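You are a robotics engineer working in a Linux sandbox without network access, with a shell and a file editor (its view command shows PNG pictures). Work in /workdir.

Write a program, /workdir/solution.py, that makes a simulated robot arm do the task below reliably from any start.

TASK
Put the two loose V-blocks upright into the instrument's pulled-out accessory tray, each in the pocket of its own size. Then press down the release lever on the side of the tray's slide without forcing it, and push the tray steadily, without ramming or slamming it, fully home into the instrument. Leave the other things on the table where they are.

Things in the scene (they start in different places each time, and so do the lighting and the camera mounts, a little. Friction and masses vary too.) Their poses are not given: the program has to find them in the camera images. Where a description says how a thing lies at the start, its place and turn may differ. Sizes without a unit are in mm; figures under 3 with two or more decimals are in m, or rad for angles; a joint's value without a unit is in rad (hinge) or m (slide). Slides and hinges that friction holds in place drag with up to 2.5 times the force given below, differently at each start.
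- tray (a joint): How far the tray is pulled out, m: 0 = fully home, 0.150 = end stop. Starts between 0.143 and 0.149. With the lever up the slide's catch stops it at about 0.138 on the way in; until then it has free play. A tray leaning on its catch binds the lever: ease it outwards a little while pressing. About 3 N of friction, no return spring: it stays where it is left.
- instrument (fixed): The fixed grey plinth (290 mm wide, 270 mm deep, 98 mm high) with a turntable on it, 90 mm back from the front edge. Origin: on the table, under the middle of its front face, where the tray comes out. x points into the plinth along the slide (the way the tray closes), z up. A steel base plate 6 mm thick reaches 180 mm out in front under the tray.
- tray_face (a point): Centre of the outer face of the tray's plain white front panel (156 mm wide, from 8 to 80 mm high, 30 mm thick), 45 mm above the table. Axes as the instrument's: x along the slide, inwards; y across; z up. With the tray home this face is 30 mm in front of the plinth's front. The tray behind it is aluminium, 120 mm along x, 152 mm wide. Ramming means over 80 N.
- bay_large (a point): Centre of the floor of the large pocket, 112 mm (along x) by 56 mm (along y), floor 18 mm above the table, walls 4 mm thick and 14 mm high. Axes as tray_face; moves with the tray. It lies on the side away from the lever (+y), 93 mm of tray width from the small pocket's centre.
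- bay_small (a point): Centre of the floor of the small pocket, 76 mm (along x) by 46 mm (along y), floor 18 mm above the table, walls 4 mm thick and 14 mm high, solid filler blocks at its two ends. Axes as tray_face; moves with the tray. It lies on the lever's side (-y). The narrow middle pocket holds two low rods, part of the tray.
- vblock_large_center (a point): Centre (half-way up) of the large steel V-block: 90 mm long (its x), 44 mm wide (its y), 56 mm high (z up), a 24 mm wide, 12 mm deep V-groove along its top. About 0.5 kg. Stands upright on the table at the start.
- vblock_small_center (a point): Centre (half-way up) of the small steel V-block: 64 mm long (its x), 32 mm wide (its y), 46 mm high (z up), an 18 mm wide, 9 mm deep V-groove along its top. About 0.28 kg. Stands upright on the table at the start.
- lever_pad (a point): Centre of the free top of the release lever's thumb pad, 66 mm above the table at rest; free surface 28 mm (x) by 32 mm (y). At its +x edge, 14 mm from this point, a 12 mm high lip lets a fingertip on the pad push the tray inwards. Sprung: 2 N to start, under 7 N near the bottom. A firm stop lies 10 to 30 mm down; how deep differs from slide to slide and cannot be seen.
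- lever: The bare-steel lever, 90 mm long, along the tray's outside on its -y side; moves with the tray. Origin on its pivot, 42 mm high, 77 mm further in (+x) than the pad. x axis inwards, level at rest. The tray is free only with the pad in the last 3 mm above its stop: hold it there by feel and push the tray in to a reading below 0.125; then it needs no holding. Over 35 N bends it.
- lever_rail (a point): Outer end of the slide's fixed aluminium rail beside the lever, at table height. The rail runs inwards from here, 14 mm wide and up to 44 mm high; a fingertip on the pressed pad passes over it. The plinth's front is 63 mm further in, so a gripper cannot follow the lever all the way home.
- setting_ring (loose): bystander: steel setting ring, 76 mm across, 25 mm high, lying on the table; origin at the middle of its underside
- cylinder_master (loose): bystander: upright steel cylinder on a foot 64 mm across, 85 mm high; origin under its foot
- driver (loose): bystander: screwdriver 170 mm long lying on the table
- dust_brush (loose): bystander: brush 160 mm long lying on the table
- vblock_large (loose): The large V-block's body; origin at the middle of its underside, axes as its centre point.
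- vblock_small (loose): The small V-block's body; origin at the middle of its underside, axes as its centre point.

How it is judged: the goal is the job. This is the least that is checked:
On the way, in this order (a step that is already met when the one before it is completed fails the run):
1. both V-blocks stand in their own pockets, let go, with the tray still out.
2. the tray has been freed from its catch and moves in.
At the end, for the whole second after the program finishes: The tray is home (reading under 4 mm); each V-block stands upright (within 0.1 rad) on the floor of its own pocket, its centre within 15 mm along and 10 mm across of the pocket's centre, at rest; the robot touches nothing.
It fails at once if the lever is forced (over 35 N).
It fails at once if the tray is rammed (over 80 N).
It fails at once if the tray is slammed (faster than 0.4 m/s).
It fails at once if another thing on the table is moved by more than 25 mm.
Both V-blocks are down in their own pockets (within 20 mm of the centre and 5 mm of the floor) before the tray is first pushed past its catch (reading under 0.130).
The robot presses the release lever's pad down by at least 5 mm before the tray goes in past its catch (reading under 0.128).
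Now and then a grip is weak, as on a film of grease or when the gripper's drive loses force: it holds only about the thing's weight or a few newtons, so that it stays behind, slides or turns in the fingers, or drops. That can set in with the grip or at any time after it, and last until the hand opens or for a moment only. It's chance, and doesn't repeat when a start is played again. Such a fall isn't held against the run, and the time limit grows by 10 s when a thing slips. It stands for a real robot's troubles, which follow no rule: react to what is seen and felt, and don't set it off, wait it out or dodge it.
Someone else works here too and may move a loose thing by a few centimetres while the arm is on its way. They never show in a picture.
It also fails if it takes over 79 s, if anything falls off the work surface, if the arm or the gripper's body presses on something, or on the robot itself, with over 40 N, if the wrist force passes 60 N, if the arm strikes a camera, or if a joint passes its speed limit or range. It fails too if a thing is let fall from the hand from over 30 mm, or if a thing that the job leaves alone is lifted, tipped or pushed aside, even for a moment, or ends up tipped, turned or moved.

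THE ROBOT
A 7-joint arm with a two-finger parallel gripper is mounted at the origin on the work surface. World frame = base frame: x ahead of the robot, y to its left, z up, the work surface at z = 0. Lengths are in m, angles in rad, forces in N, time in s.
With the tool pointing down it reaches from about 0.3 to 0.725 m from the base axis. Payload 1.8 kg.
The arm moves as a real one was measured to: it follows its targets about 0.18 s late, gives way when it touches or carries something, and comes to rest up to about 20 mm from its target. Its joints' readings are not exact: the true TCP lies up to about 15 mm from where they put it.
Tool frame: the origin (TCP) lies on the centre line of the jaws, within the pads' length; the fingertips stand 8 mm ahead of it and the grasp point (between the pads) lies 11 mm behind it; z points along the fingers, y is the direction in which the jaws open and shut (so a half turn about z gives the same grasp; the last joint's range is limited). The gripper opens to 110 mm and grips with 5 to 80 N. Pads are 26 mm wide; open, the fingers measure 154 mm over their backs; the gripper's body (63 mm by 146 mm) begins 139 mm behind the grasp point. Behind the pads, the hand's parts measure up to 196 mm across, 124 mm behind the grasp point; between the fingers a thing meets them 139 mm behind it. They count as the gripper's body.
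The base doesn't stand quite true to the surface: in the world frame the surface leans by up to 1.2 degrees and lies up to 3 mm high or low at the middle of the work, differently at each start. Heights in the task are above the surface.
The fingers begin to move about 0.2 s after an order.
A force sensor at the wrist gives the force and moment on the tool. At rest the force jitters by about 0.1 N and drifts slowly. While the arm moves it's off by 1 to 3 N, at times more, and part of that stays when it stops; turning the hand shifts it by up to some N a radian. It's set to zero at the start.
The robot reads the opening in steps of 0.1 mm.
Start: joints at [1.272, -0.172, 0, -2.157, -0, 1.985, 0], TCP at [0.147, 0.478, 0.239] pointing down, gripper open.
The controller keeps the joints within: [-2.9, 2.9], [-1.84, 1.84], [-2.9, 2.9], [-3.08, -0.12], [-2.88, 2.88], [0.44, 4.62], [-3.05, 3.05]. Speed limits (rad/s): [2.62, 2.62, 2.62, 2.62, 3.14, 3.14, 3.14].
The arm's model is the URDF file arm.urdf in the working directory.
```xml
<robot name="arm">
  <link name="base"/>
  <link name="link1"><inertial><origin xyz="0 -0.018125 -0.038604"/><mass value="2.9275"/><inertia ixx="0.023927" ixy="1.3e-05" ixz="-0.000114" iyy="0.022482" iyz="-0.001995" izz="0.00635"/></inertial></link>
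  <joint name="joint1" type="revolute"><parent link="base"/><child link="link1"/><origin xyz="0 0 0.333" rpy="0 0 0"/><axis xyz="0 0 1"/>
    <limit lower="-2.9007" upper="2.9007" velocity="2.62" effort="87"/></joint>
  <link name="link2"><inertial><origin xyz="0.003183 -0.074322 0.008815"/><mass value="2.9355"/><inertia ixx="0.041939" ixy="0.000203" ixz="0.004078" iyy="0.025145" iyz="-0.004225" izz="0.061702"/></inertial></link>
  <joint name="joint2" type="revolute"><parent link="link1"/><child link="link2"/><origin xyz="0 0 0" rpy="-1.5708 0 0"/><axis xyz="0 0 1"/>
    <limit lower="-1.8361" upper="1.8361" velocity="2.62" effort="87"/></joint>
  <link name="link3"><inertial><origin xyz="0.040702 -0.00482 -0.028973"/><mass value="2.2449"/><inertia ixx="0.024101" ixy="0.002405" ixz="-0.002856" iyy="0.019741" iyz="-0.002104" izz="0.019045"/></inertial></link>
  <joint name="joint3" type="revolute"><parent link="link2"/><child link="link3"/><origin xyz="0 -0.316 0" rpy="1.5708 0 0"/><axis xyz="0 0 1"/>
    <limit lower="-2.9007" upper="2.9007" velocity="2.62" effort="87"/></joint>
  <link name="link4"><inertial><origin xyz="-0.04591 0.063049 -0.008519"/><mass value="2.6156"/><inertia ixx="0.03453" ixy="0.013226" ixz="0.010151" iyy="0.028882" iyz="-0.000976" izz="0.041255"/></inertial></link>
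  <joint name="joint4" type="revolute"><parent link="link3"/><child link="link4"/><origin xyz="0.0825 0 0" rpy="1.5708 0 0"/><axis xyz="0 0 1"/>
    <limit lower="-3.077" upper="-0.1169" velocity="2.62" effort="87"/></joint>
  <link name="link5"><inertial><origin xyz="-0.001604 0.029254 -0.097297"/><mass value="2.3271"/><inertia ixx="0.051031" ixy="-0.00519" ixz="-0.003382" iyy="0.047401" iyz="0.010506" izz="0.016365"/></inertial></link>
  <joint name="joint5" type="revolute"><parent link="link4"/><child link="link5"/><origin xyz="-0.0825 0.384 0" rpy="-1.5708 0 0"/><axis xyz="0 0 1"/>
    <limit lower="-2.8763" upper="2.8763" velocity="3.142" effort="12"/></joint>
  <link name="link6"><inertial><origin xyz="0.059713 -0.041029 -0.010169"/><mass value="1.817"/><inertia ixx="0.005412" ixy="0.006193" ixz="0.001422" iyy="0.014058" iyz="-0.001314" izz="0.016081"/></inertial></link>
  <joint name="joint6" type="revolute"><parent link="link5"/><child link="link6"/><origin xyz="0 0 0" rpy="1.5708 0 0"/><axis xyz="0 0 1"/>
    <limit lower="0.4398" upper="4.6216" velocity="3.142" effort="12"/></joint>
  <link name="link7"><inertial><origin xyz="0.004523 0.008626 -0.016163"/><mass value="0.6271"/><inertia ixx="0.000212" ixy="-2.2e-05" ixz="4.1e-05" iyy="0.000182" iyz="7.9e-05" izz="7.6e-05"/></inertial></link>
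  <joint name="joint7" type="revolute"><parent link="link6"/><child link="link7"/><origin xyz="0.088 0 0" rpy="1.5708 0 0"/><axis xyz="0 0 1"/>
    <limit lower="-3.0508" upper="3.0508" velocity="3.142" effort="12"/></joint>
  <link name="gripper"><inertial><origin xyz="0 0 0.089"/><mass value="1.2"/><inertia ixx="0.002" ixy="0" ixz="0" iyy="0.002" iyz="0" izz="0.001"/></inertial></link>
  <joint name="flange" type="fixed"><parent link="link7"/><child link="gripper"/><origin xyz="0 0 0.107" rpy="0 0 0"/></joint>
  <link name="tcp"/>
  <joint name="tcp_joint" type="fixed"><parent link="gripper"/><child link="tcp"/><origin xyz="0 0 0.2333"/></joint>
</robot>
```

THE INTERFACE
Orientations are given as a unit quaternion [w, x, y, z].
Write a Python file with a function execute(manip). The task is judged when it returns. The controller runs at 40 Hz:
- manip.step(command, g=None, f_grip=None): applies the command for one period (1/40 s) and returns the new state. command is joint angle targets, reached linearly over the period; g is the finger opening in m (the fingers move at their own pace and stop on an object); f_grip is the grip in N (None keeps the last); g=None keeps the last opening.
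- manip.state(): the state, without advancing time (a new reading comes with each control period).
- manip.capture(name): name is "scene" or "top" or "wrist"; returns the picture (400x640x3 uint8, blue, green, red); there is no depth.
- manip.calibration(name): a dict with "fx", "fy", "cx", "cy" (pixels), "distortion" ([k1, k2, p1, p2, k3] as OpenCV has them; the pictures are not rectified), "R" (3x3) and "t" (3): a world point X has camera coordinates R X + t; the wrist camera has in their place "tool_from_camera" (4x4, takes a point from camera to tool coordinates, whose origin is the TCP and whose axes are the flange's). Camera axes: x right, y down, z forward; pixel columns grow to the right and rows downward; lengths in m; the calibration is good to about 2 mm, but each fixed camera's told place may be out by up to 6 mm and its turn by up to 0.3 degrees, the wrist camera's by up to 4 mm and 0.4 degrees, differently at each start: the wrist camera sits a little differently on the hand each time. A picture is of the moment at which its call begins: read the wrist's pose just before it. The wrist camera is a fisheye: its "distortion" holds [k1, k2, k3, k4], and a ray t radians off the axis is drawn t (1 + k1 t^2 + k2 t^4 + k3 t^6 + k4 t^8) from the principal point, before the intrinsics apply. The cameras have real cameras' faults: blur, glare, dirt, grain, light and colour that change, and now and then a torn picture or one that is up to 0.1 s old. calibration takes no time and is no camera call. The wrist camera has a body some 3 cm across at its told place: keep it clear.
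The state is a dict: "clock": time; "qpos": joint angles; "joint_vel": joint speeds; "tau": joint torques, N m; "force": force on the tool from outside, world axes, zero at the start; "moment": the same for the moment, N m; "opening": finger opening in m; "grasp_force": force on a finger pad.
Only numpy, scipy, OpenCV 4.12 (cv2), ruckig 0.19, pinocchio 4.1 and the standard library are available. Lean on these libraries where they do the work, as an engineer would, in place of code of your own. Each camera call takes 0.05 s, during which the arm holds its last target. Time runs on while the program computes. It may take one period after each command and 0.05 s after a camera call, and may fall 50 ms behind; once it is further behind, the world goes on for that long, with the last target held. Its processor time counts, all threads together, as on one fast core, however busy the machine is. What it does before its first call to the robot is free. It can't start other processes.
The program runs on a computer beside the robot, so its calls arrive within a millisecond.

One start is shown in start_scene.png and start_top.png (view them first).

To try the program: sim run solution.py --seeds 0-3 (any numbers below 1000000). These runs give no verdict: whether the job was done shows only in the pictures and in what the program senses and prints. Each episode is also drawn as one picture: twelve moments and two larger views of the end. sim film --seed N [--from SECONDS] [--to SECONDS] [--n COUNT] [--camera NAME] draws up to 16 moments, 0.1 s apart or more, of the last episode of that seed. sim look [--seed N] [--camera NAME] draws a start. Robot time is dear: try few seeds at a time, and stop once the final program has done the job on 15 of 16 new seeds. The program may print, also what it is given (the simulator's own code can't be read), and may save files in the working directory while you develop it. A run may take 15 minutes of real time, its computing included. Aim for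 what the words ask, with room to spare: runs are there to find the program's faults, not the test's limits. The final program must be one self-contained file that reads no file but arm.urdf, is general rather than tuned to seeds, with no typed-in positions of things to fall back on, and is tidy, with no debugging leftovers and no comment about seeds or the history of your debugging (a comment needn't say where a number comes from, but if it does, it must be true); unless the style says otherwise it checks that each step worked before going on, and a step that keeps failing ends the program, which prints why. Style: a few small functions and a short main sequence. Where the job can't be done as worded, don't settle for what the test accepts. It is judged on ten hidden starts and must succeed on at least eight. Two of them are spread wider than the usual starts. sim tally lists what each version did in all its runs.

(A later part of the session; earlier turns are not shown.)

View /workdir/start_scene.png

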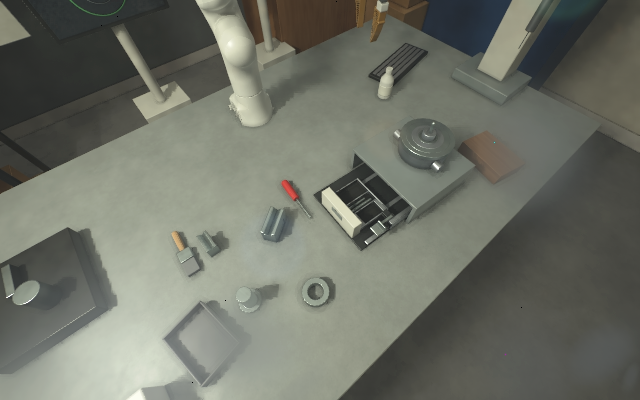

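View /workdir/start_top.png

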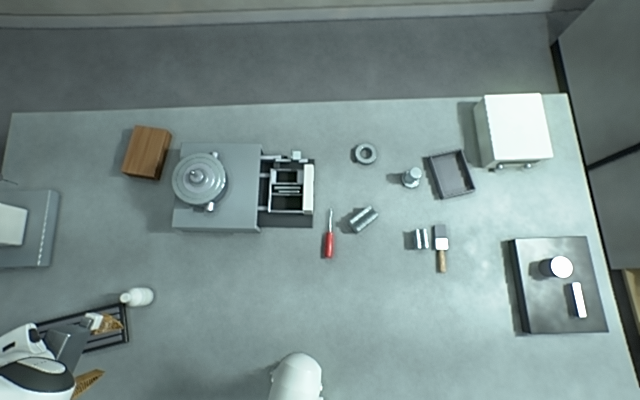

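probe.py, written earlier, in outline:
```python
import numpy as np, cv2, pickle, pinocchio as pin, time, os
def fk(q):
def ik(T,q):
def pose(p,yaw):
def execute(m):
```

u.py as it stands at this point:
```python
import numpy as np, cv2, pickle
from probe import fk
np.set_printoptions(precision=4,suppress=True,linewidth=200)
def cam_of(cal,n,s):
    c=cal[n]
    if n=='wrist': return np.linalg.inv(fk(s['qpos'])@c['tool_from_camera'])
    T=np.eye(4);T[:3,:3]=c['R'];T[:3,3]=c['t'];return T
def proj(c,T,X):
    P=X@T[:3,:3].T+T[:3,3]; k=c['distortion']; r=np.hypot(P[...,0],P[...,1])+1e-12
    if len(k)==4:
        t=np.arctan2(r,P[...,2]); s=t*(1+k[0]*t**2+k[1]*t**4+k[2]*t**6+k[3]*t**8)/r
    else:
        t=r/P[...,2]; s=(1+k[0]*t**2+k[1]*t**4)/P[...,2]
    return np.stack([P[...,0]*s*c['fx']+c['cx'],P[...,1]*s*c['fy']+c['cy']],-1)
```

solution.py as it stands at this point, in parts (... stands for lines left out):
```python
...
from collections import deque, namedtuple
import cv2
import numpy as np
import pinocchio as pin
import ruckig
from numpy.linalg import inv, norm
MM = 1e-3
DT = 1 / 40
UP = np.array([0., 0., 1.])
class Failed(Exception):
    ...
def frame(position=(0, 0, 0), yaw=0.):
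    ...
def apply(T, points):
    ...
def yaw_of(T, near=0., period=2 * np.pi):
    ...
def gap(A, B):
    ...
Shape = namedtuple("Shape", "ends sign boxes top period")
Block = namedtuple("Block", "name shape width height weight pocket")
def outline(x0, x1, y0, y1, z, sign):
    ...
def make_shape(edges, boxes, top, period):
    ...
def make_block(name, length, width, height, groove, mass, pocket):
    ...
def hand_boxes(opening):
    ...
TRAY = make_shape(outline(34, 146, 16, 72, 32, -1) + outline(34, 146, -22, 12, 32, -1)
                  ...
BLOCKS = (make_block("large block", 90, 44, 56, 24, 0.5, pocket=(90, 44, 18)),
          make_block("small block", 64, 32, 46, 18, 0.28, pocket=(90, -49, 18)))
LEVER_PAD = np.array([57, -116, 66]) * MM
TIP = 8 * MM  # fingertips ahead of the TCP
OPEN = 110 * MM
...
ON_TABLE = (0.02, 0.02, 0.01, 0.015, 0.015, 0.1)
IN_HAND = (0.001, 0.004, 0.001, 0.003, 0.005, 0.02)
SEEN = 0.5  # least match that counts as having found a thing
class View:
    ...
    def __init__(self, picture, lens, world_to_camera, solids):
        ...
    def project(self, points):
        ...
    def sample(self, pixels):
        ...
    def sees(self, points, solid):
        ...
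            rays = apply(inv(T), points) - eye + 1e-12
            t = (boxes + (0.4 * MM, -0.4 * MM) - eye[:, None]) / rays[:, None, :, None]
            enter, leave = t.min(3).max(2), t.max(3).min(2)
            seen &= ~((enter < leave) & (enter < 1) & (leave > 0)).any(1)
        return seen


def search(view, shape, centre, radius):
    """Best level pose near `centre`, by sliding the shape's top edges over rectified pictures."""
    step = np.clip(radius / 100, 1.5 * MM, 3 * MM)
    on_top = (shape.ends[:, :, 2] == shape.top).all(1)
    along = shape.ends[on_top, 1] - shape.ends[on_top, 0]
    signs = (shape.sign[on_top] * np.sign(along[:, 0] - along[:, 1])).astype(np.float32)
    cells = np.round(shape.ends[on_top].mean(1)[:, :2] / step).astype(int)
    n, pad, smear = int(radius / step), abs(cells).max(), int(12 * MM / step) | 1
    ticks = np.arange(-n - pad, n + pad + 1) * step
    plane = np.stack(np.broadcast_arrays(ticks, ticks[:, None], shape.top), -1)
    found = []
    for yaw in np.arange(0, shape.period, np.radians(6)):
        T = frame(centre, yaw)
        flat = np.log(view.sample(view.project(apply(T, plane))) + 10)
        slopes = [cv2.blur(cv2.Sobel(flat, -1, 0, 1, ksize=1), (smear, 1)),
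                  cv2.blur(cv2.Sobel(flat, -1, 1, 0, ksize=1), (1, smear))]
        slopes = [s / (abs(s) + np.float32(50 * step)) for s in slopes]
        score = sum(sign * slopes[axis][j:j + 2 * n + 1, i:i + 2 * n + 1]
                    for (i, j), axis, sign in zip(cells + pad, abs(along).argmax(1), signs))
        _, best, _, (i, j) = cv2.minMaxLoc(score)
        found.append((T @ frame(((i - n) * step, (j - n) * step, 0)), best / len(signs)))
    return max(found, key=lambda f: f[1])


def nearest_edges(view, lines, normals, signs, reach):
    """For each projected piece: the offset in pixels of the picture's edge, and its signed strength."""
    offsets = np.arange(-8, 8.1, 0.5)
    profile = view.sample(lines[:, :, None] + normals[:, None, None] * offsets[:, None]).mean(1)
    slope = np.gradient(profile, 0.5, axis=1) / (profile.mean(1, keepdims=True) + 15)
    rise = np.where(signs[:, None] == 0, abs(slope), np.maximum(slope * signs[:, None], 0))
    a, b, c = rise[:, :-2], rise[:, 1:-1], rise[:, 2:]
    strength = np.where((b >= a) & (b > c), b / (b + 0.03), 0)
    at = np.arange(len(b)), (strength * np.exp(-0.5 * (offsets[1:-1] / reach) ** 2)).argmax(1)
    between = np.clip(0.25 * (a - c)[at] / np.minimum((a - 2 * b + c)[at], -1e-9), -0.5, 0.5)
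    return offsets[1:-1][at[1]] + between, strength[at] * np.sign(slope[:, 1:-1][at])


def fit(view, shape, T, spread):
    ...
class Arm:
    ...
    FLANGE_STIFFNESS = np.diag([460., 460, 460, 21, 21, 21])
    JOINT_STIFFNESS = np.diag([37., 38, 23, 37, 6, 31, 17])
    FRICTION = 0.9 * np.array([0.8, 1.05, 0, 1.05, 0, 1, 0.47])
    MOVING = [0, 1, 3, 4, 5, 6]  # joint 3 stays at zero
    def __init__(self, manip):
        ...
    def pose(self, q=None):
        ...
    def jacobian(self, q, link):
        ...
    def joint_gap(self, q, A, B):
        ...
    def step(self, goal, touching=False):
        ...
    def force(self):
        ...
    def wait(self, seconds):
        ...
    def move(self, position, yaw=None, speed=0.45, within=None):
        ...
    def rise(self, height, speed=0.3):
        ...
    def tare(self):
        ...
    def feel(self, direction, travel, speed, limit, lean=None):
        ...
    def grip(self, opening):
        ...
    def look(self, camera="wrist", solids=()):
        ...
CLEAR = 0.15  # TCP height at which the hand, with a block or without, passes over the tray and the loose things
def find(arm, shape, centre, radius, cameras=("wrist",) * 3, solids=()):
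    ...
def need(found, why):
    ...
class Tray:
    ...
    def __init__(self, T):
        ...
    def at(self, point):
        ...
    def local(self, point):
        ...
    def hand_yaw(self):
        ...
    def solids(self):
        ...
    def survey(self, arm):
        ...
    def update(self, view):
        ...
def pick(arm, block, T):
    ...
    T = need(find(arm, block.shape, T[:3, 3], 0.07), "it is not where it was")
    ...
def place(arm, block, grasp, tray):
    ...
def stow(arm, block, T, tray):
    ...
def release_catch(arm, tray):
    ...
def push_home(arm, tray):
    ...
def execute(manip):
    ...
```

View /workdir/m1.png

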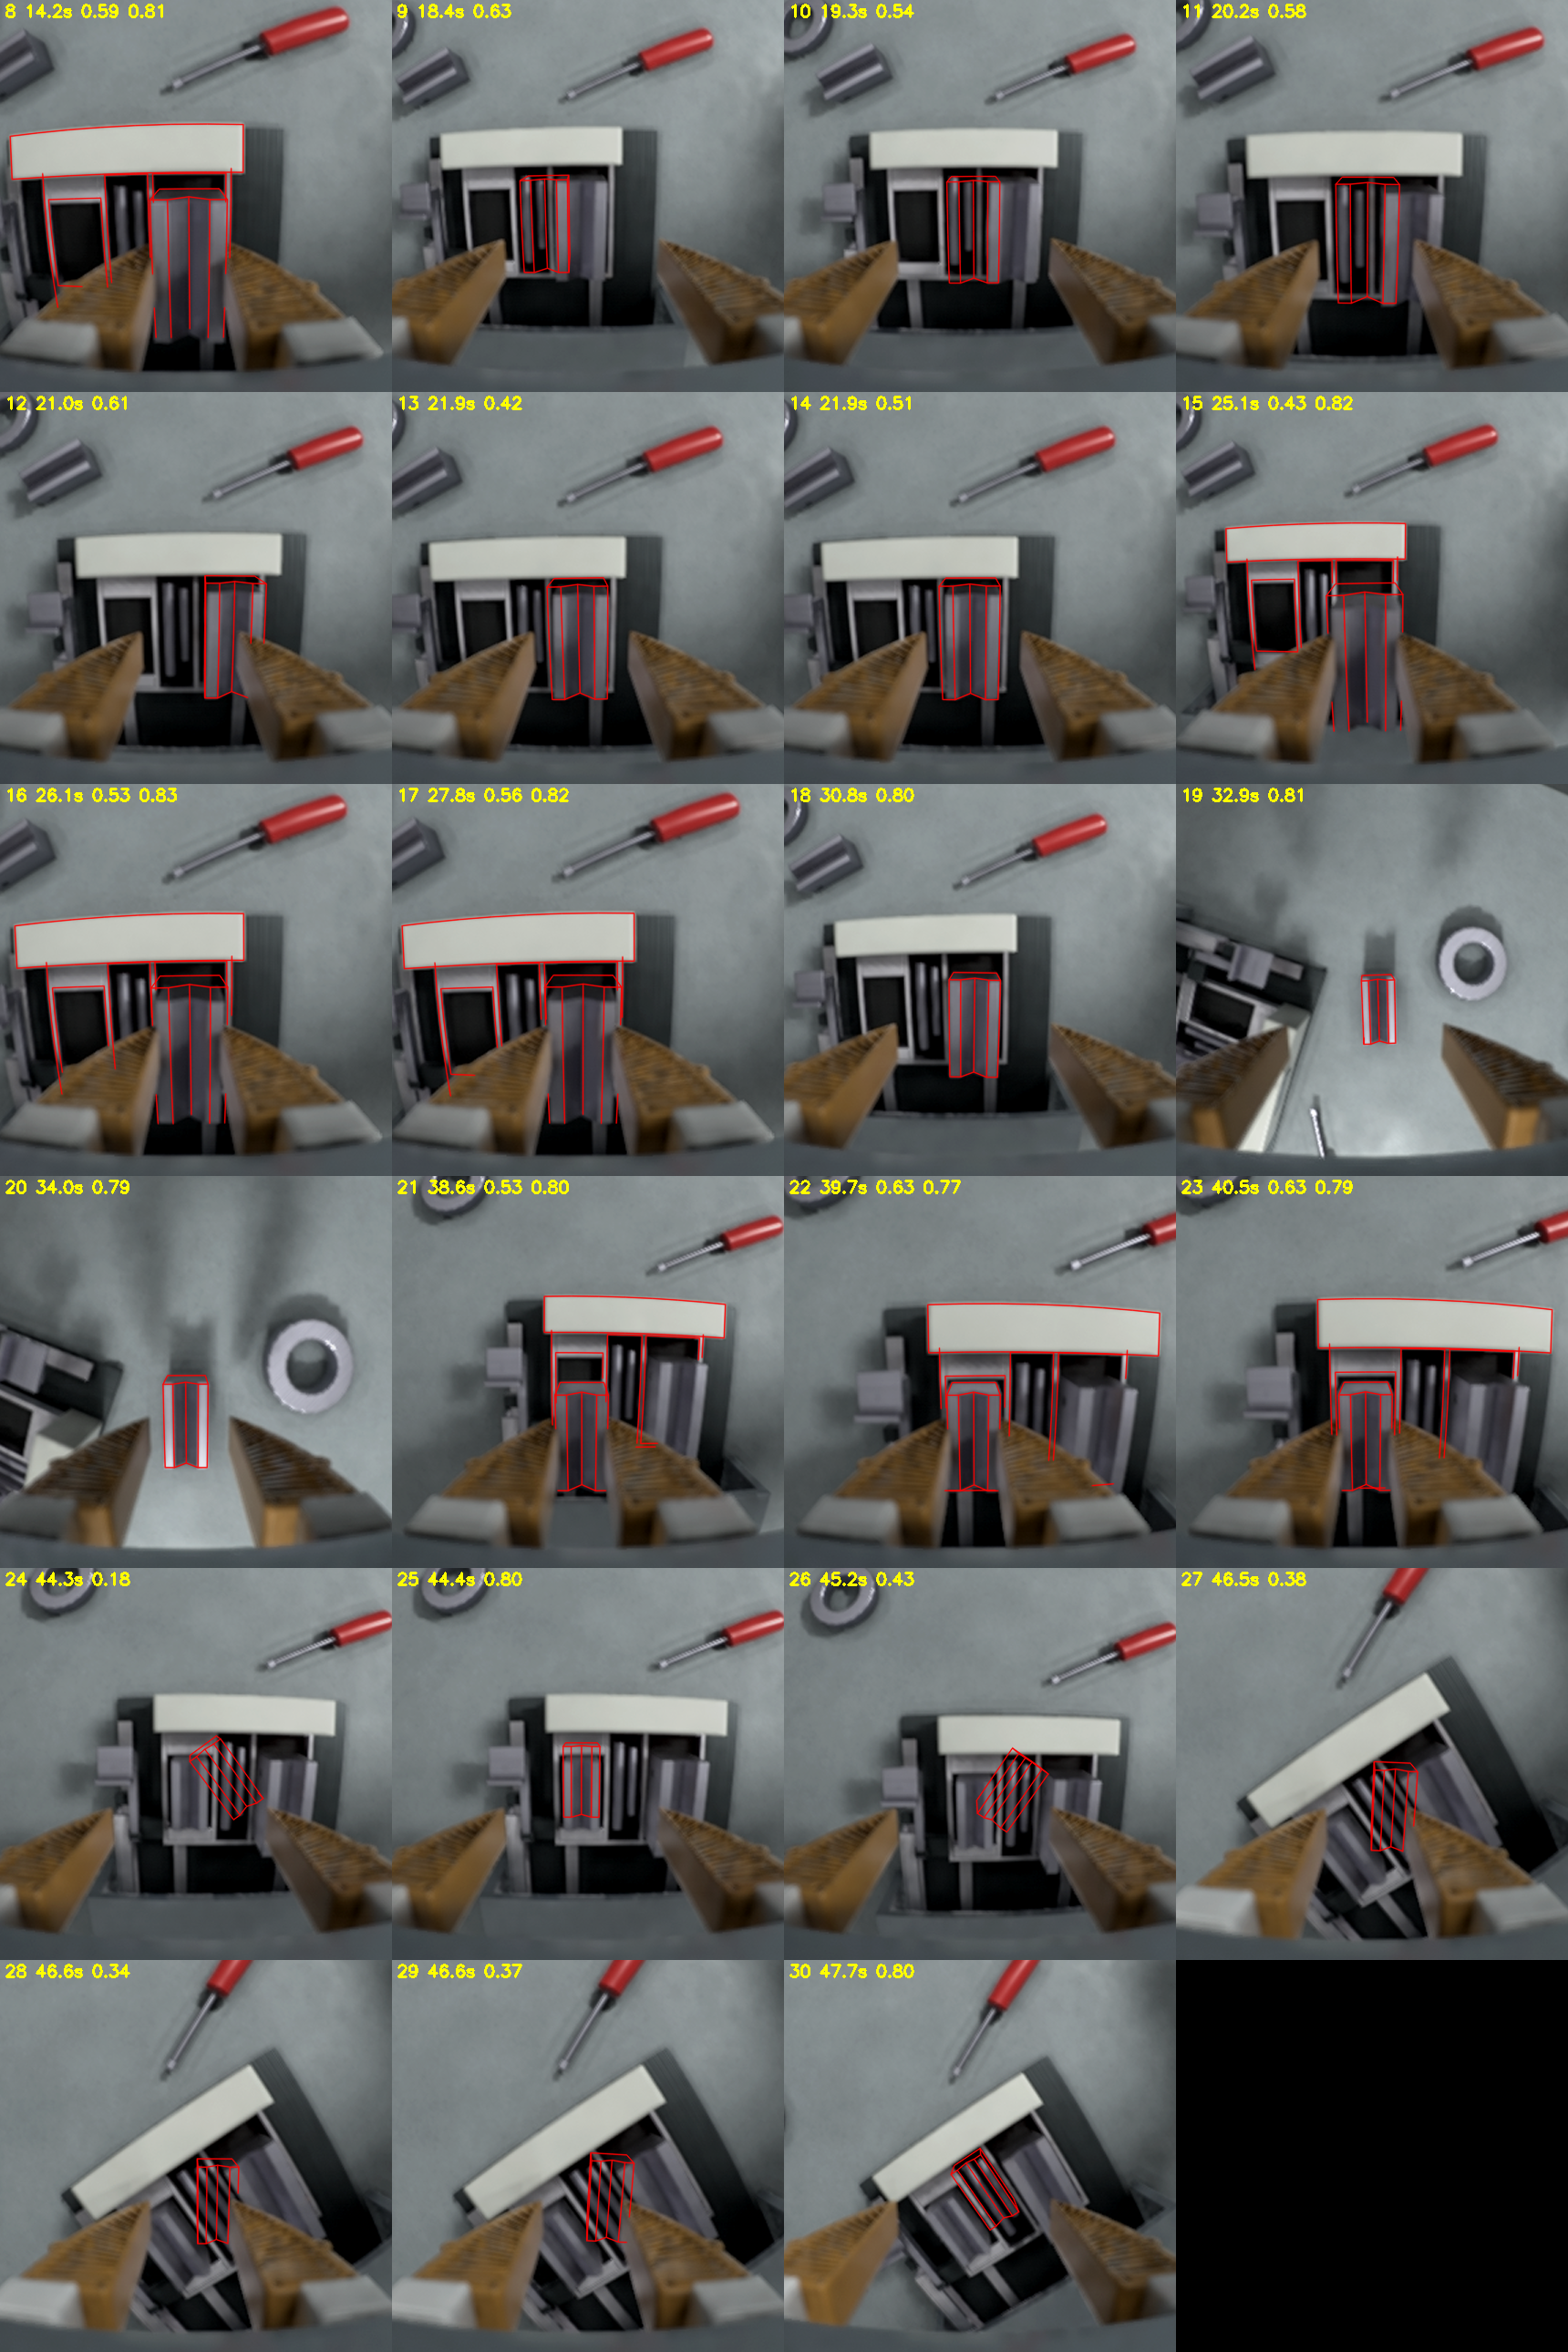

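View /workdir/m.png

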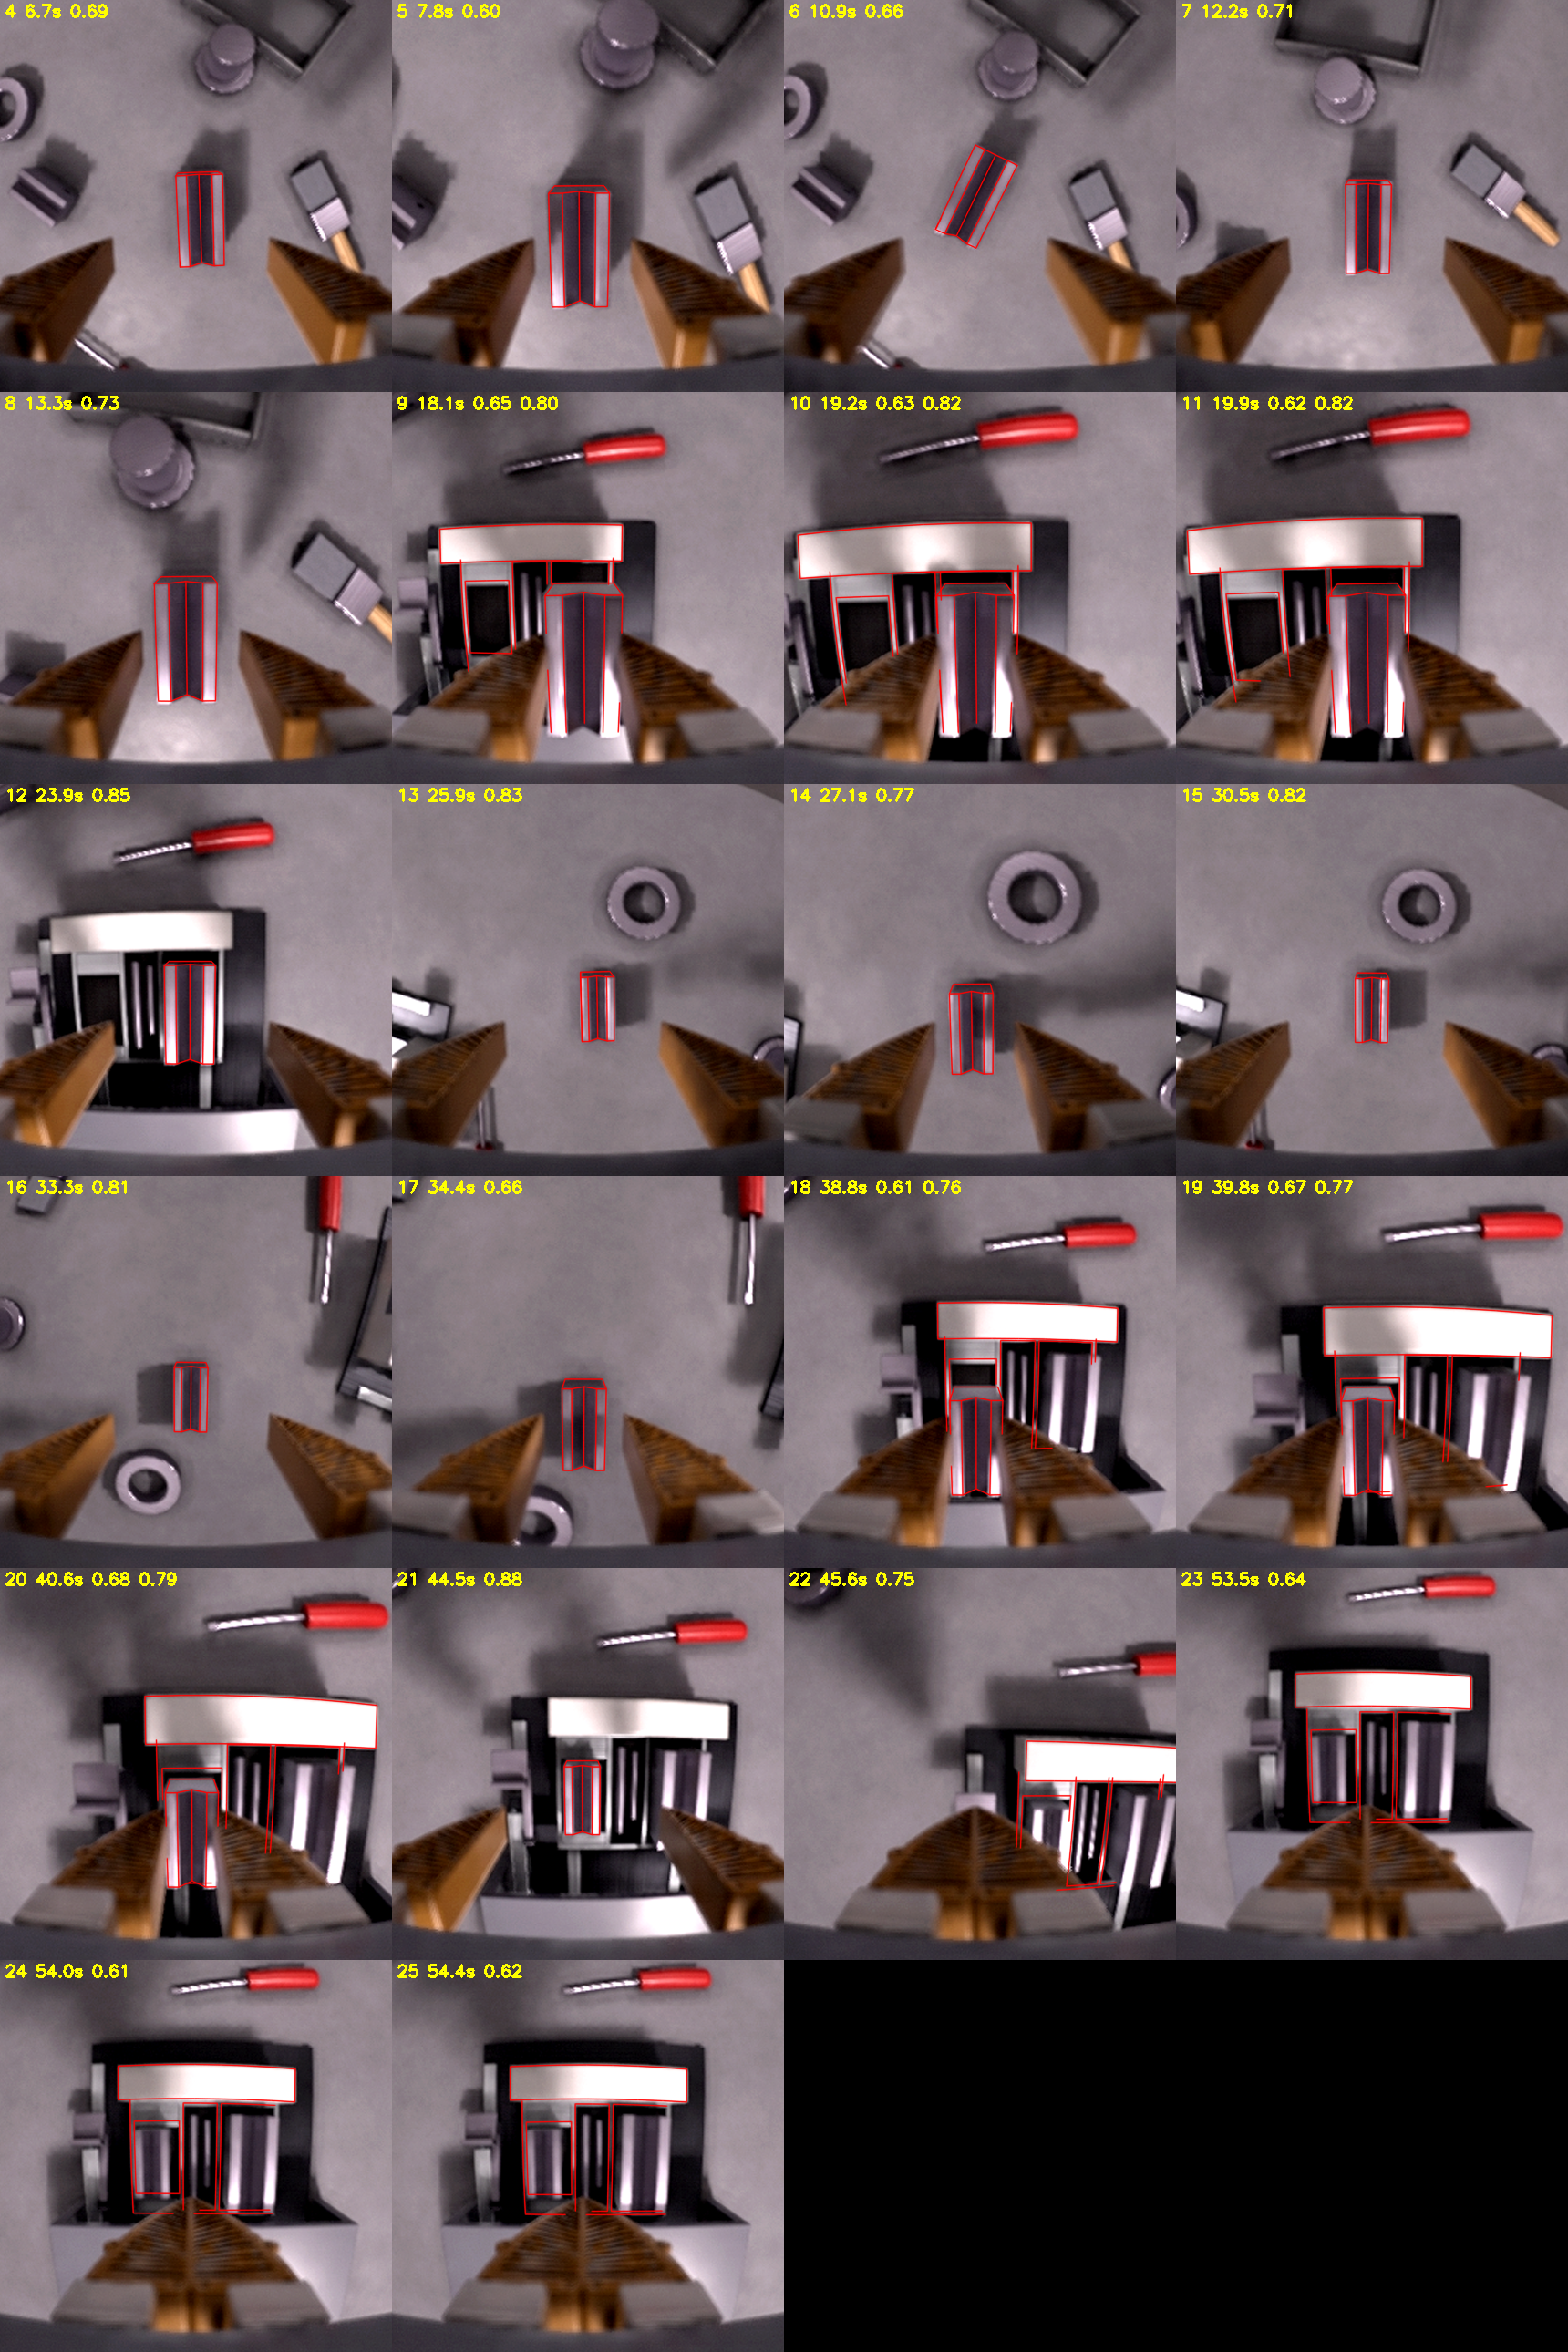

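```bash
cd /workdir; python3 - <<'E'
s=open('solution.py').read()
a=s.index("def search("); b=s.index("def nearest_edges")
s=s[:a]+'''def slopes_on(view, plane, step):
    """Brightness slopes of the picture rectified to `plane`, across its x and y axes, squashed to +-1."""
    flat, smear = np.log(view.sample(view.project(plane)) + 10), int(20 * MM / step) | 1
    across = [cv2.Sobel(flat, -1, 0, 1, ksize=1), cv2.Sobel(flat, -1, 1, 0, ksize=1)]
    floor = np.float32(50 * step)
    return np.array([cv2.blur(s / (abs(s) + floor), size) for s, size in zip(across, [(smear, 1), (1, 3)])])


def search(views, shape, guess, radius, turn):
    """Best level pose within `radius` and `turn` of the guess, by sliding the shape's top edges about."""
    step = np.clip(radius / 100, 1.5 * MM, 3 * MM)
    on_top = (shape.ends[:, :, 2] == shape.top).all(1)
    along = shape.ends[on_top, 1] - shape.ends[on_top, 0]
    signs = (shape.sign[on_top] * np.sign(along[:, 0] - along[:, 1])).astype(np.float32)
    cells = np.round(shape.ends[on_top].mean(1)[:, :2] / step).astype(int)
    n, pad = int(radius / step), abs(cells).max() + 6
    ticks = np.arange(-n - pad, n + pad + 1) * step
    plane = np.stack(np.broadcast_arrays(ticks, ticks[:, None], shape.top), -1)
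    found = []
    for yaw in yaw_of(guess) + np.arange(-turn, turn, 0.1):
        T = frame(guess[:3, 3], yaw)
        slopes = sum(slopes_on(view, apply(T, plane), step) for view in views)
        score = sum(sign * slopes[axis, j:j + 2 * n + 1, i:i + 2 * n + 1]
                    for (i, j), axis, sign in zip(cells + pad, abs(along).argmax(1), signs))
        _, best, _, (i, j) = cv2.minMaxLoc(score)
        found.append((T @ frame(((i - n) * step, (j - n) * step, 0)), best / len(signs) / len(views)))
    return max(found, key=lambda f: f[1])


'''+s[b:]
open('solution.py','w').write(s)
E
cat > t4.py <<'E'
import glob,pickle,numpy as np,cv2, solution as S, time
from probe import fk
from solution import *
cv2.setNumThreads(1)
def view(o,i,sol=()):
    n,st,im=o['shots'][i]; c=o['cal'][n]; H=fk(st['qpos'])
    T=inv(H@c['tool_from_camera']) if n=='wrist' else pin.SE3(c['R'],c['t']).homogeneous
    return View(im,c,T,[(H,hand_boxes(st['opening'])),*sol])
if __name__=='__main__':
  for f in sorted(glob.glob('d/r*')):
    o=pickle.load(open(f,'rb')); print(f); out=[]; tr=None
    v=view(o,0)
    for sh,g,r,tn in [(TRAY,frame((.5,0,0)),.3,np.pi)]+[(b.shape,frame((.5,-.27,0)),.27,np.pi/2) for b in BLOCKS]:
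        T,sc=search([v],sh,g,r,tn); T,m=fit(v,sh,T,ON_TABLE); txt=f'top {sc:.2f} {m:.2f}'
        uv=v.project(apply(T,[[0.07*(sh is TRAY),0,.04]]))[0]; w=view(o,0); mk=np.zeros((400,640),np.uint8); cv2.circle(mk,tuple(uv.astype(int).tolist()),40 if sh is TRAY else 20,1,-1); w.grey=cv2.inpaint(w.grey.astype(np.uint8),mk,3,cv2.INPAINT_TELEA).astype(np.float32)
        T,sc=search([w],sh,g,r,tn); T,m=fit(w,sh,T,ON_TABLE); out.append(txt+f' (false {sc:.2f} {m:.2f})')
    print(out)
    for j,VT,sol,sh,T0,(T,m) in o['fits']:
        n,st,_=o['shots'][j]
        if n!='wrist': continue
        v=view(o,j); top=round(sh[3]*1e3)
        if top==32: tr=T
        near=S.apply(inv(tr),fk(st['qpos'])[:3,3])
        if st['opening']>.1 and near[0]>0:
            print('   pockets',j,[f'{m:.2f} {((S.apply(inv(tr),T[:3,3])-b.pocket)*1e3).round()}' for b in BLOCKS for T,m in [fit(v,b.shape,tr@frame(b.pocket),ON_TABLE)]])
        elif near[0]<0 and top!=32 and st['grasp_force']<1:
            b=BLOCKS[top==46]; T2,sc=search([v],b.shape,T,.06,np.pi/2); T2,m=fit(v,b.shape,T2,ON_TABLE); print(f'   table {j} {sc:.2f} {m:.2f}',((T2-T)[:3,3]*1e3).round())
E
python3 t4.py
python3 - <<'E'
from u import *; from scipy.optimize import least_squares
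o=pickle.load(open('d/p0.pkl','rb')); cal=o['cal']; W=[s for s in o['shots'] if s[0]=='wrist']
obs=[(W[0],(577,235)),(W[1],(131,118)),(W[2],(87,186)),(W[5],(37,189))]
r=least_squares(lambda X:np.concatenate([proj(cal['wrist'],cam_of(cal,'wrist',s[1]),X)-uv for s,uv in obs]),[.5,.3,.2]); print('spindle top',r.x,r.fun)
E
```

```text
d/r0_6926.pkl
['top 0.63 0.89 (false 0.12 0.24)', 'top 0.69 0.82 (false 0.34 0.47)', 'top 0.64 0.83 (false 0.38 0.59)']
   pockets 3 ['0.41 [-0. -2. 11.]', '0.26 [-3. -1. 19.]']
   table 4 0.83 0.82 [-0. -0.  0.]
   table 5 0.79 0.75 [-0.  0. -0.]
   table 10 0.81 0.82 [-0. -0.  0.]
   table 11 0.74 0.71 [-0. -0.  1.]
d/r1_8535.pkl
['top 0.50 0.86 (false 0.17 0.30)', 'top 0.75 0.85 (false 0.57 0.69)', 'top 0.61 0.79 (false 0.50 0.72)']
   pockets 3 ['0.28 [-3. -6. 14.]', '0.27 [-3.  2. 37.]']
   table 4 0.82 0.84 [ 0. -0.  0.]
   table 5 0.70 0.74 [0. 0. 0.]
   pockets 9 ['0.86 [ 1. -0. -5.]', '0.58 [-5.  7. 19.]']
   table 10 0.79 0.82 [ 1.  1. -3.]
   table 11 0.80 0.79 [-0. -0.  0.]
   pockets 15 ['0.77 [-2. -3.  5.]', '0.86 [-3. -1.  1.]']
d/r2_8536.pkl
['top 0.51 0.89 (false 0.14 0.22)', 'top 0.65 0.77 (false 0.43 0.51)', 'top 0.74 0.84 (false 0.47 0.67)']
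   pockets 3 ['0.45 [-4. -1.  6.]', '0.17 [-2.  3. 16.]']
   table 4 0.72 0.75 [ 0.  0. -0.]
   table 5 0.60 0.62 [-0. -0.  0.]
   pockets 9 ['0.85 [-2. -1. -1.]', '0.45 [-4.  6. 17.]']
   table 10 0.76 0.78 [-0. -0. -1.]
   table 11 0.72 0.66 [ 0. -0.  0.]
   pockets 15 ['0.76 [-2. -3.  2.]', '0.84 [-3. -0. -0.]']
d/r3_8534.pkl
['top 0.53 0.90 (false 0.18 0.25)', 'top 0.74 0.86 (false 0.53 0.71)', 'top 0.63 0.76 (false 0.51 0.91)']
   pockets 3 ['0.39 [-2. -1.  6.]', '0.40 [-2.  0. 24.]']
   table 4 0.80 0.79 [-0. -0. -0.]
   table 5 0.82 0.77 [ 0. -0.  0.]
   pockets 9 ['0.78 [-3. -0. -1.]', '0.54 [-5.  5. 16.]']
   pockets 10 ['0.74 [-4.  1.  0.]', '0.36 [-10.   8.  41.]']
   pockets 18 ['0.72 [-1. -1. -5.]', '0.53 [-6.  7. 17.]']
   table 19 0.76 0.81 [-0. -0. -1.]
   table 20 0.80 0.79 [ 0. -0.  0.]
   pockets 24 ['0.65 [ 0. -4.  4.]', '0.80 [-5. -0.  5.]']
   pockets 25 ['0.69 [ 1. -4.  4.]', '0.81 [-5. -1.  4.]']
   pockets 26 ['0.63 [-3. -4.  4.]', '0.82 [-4.  0.  3.]']
   pockets 30 ['0.76 [ 1. -1. -4.]', '0.76 [-3.  2.  3.]']
   pockets 31 ['0.70 [ 1.  0. -1.]', '0.68 [-1.  1. -2.]']
   pockets 33 ['0.74 [ 0. -0. -3.]', '0.61 [-2.  1.  2.]']
   pockets 34 ['0.57 [ 2. -1.  2.]', '0.70 [-2.  1.  4.]']
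   pockets 36 ['0.68 [ 1. -0. -1.]', '0.58 [-2.  1.  2.]']
d/r4_8540.pkl
['top 0.64 0.90 (false 0.13 0.26)', 'top 0.57 0.72 (false 0.43 0.54)', 'top 0.59 0.81 (false 0.49 0.67)']
   pockets 3 ['0.45 [-4. -2. 10.]', '0.22 [-2.  3. 43.]']
   table 4 0.65 0.70 [-0.  0. -1.]
   table 5 0.54 0.61 [0. 0. 1.]
   table 6 0.58 0.67 [-1.  0. -3.]
   table 7 0.68 0.71 [ 0.  0. -1.]
   table 8 0.68 0.73 [-0. -0.  0.]
   pockets 12 ['0.85 [-1. -1. -3.]', '0.48 [-5.  7. 21.]']
   table 13 0.83 0.83 [ 0. -1. -1.]
   table 14 0.79 0.76 [ 1.  0. -1.]
   table 15 0.82 0.83 [-0. -0. -1.]
   table 16 0.77 0.80 [-0. -0.  0.]
   table 17 0.65 0.66 [-0.  0.  0.]
   pockets 21 ['0.87 [-2. -3.  0.]', '0.88 [-1. -2. -3.]']
spindle top [0.5629 0.3259 0.2231] [-8.5008  2.0894 -0.3604  0.0572 -1.3665 -1.5319 -5.5767 -1.3182]
```

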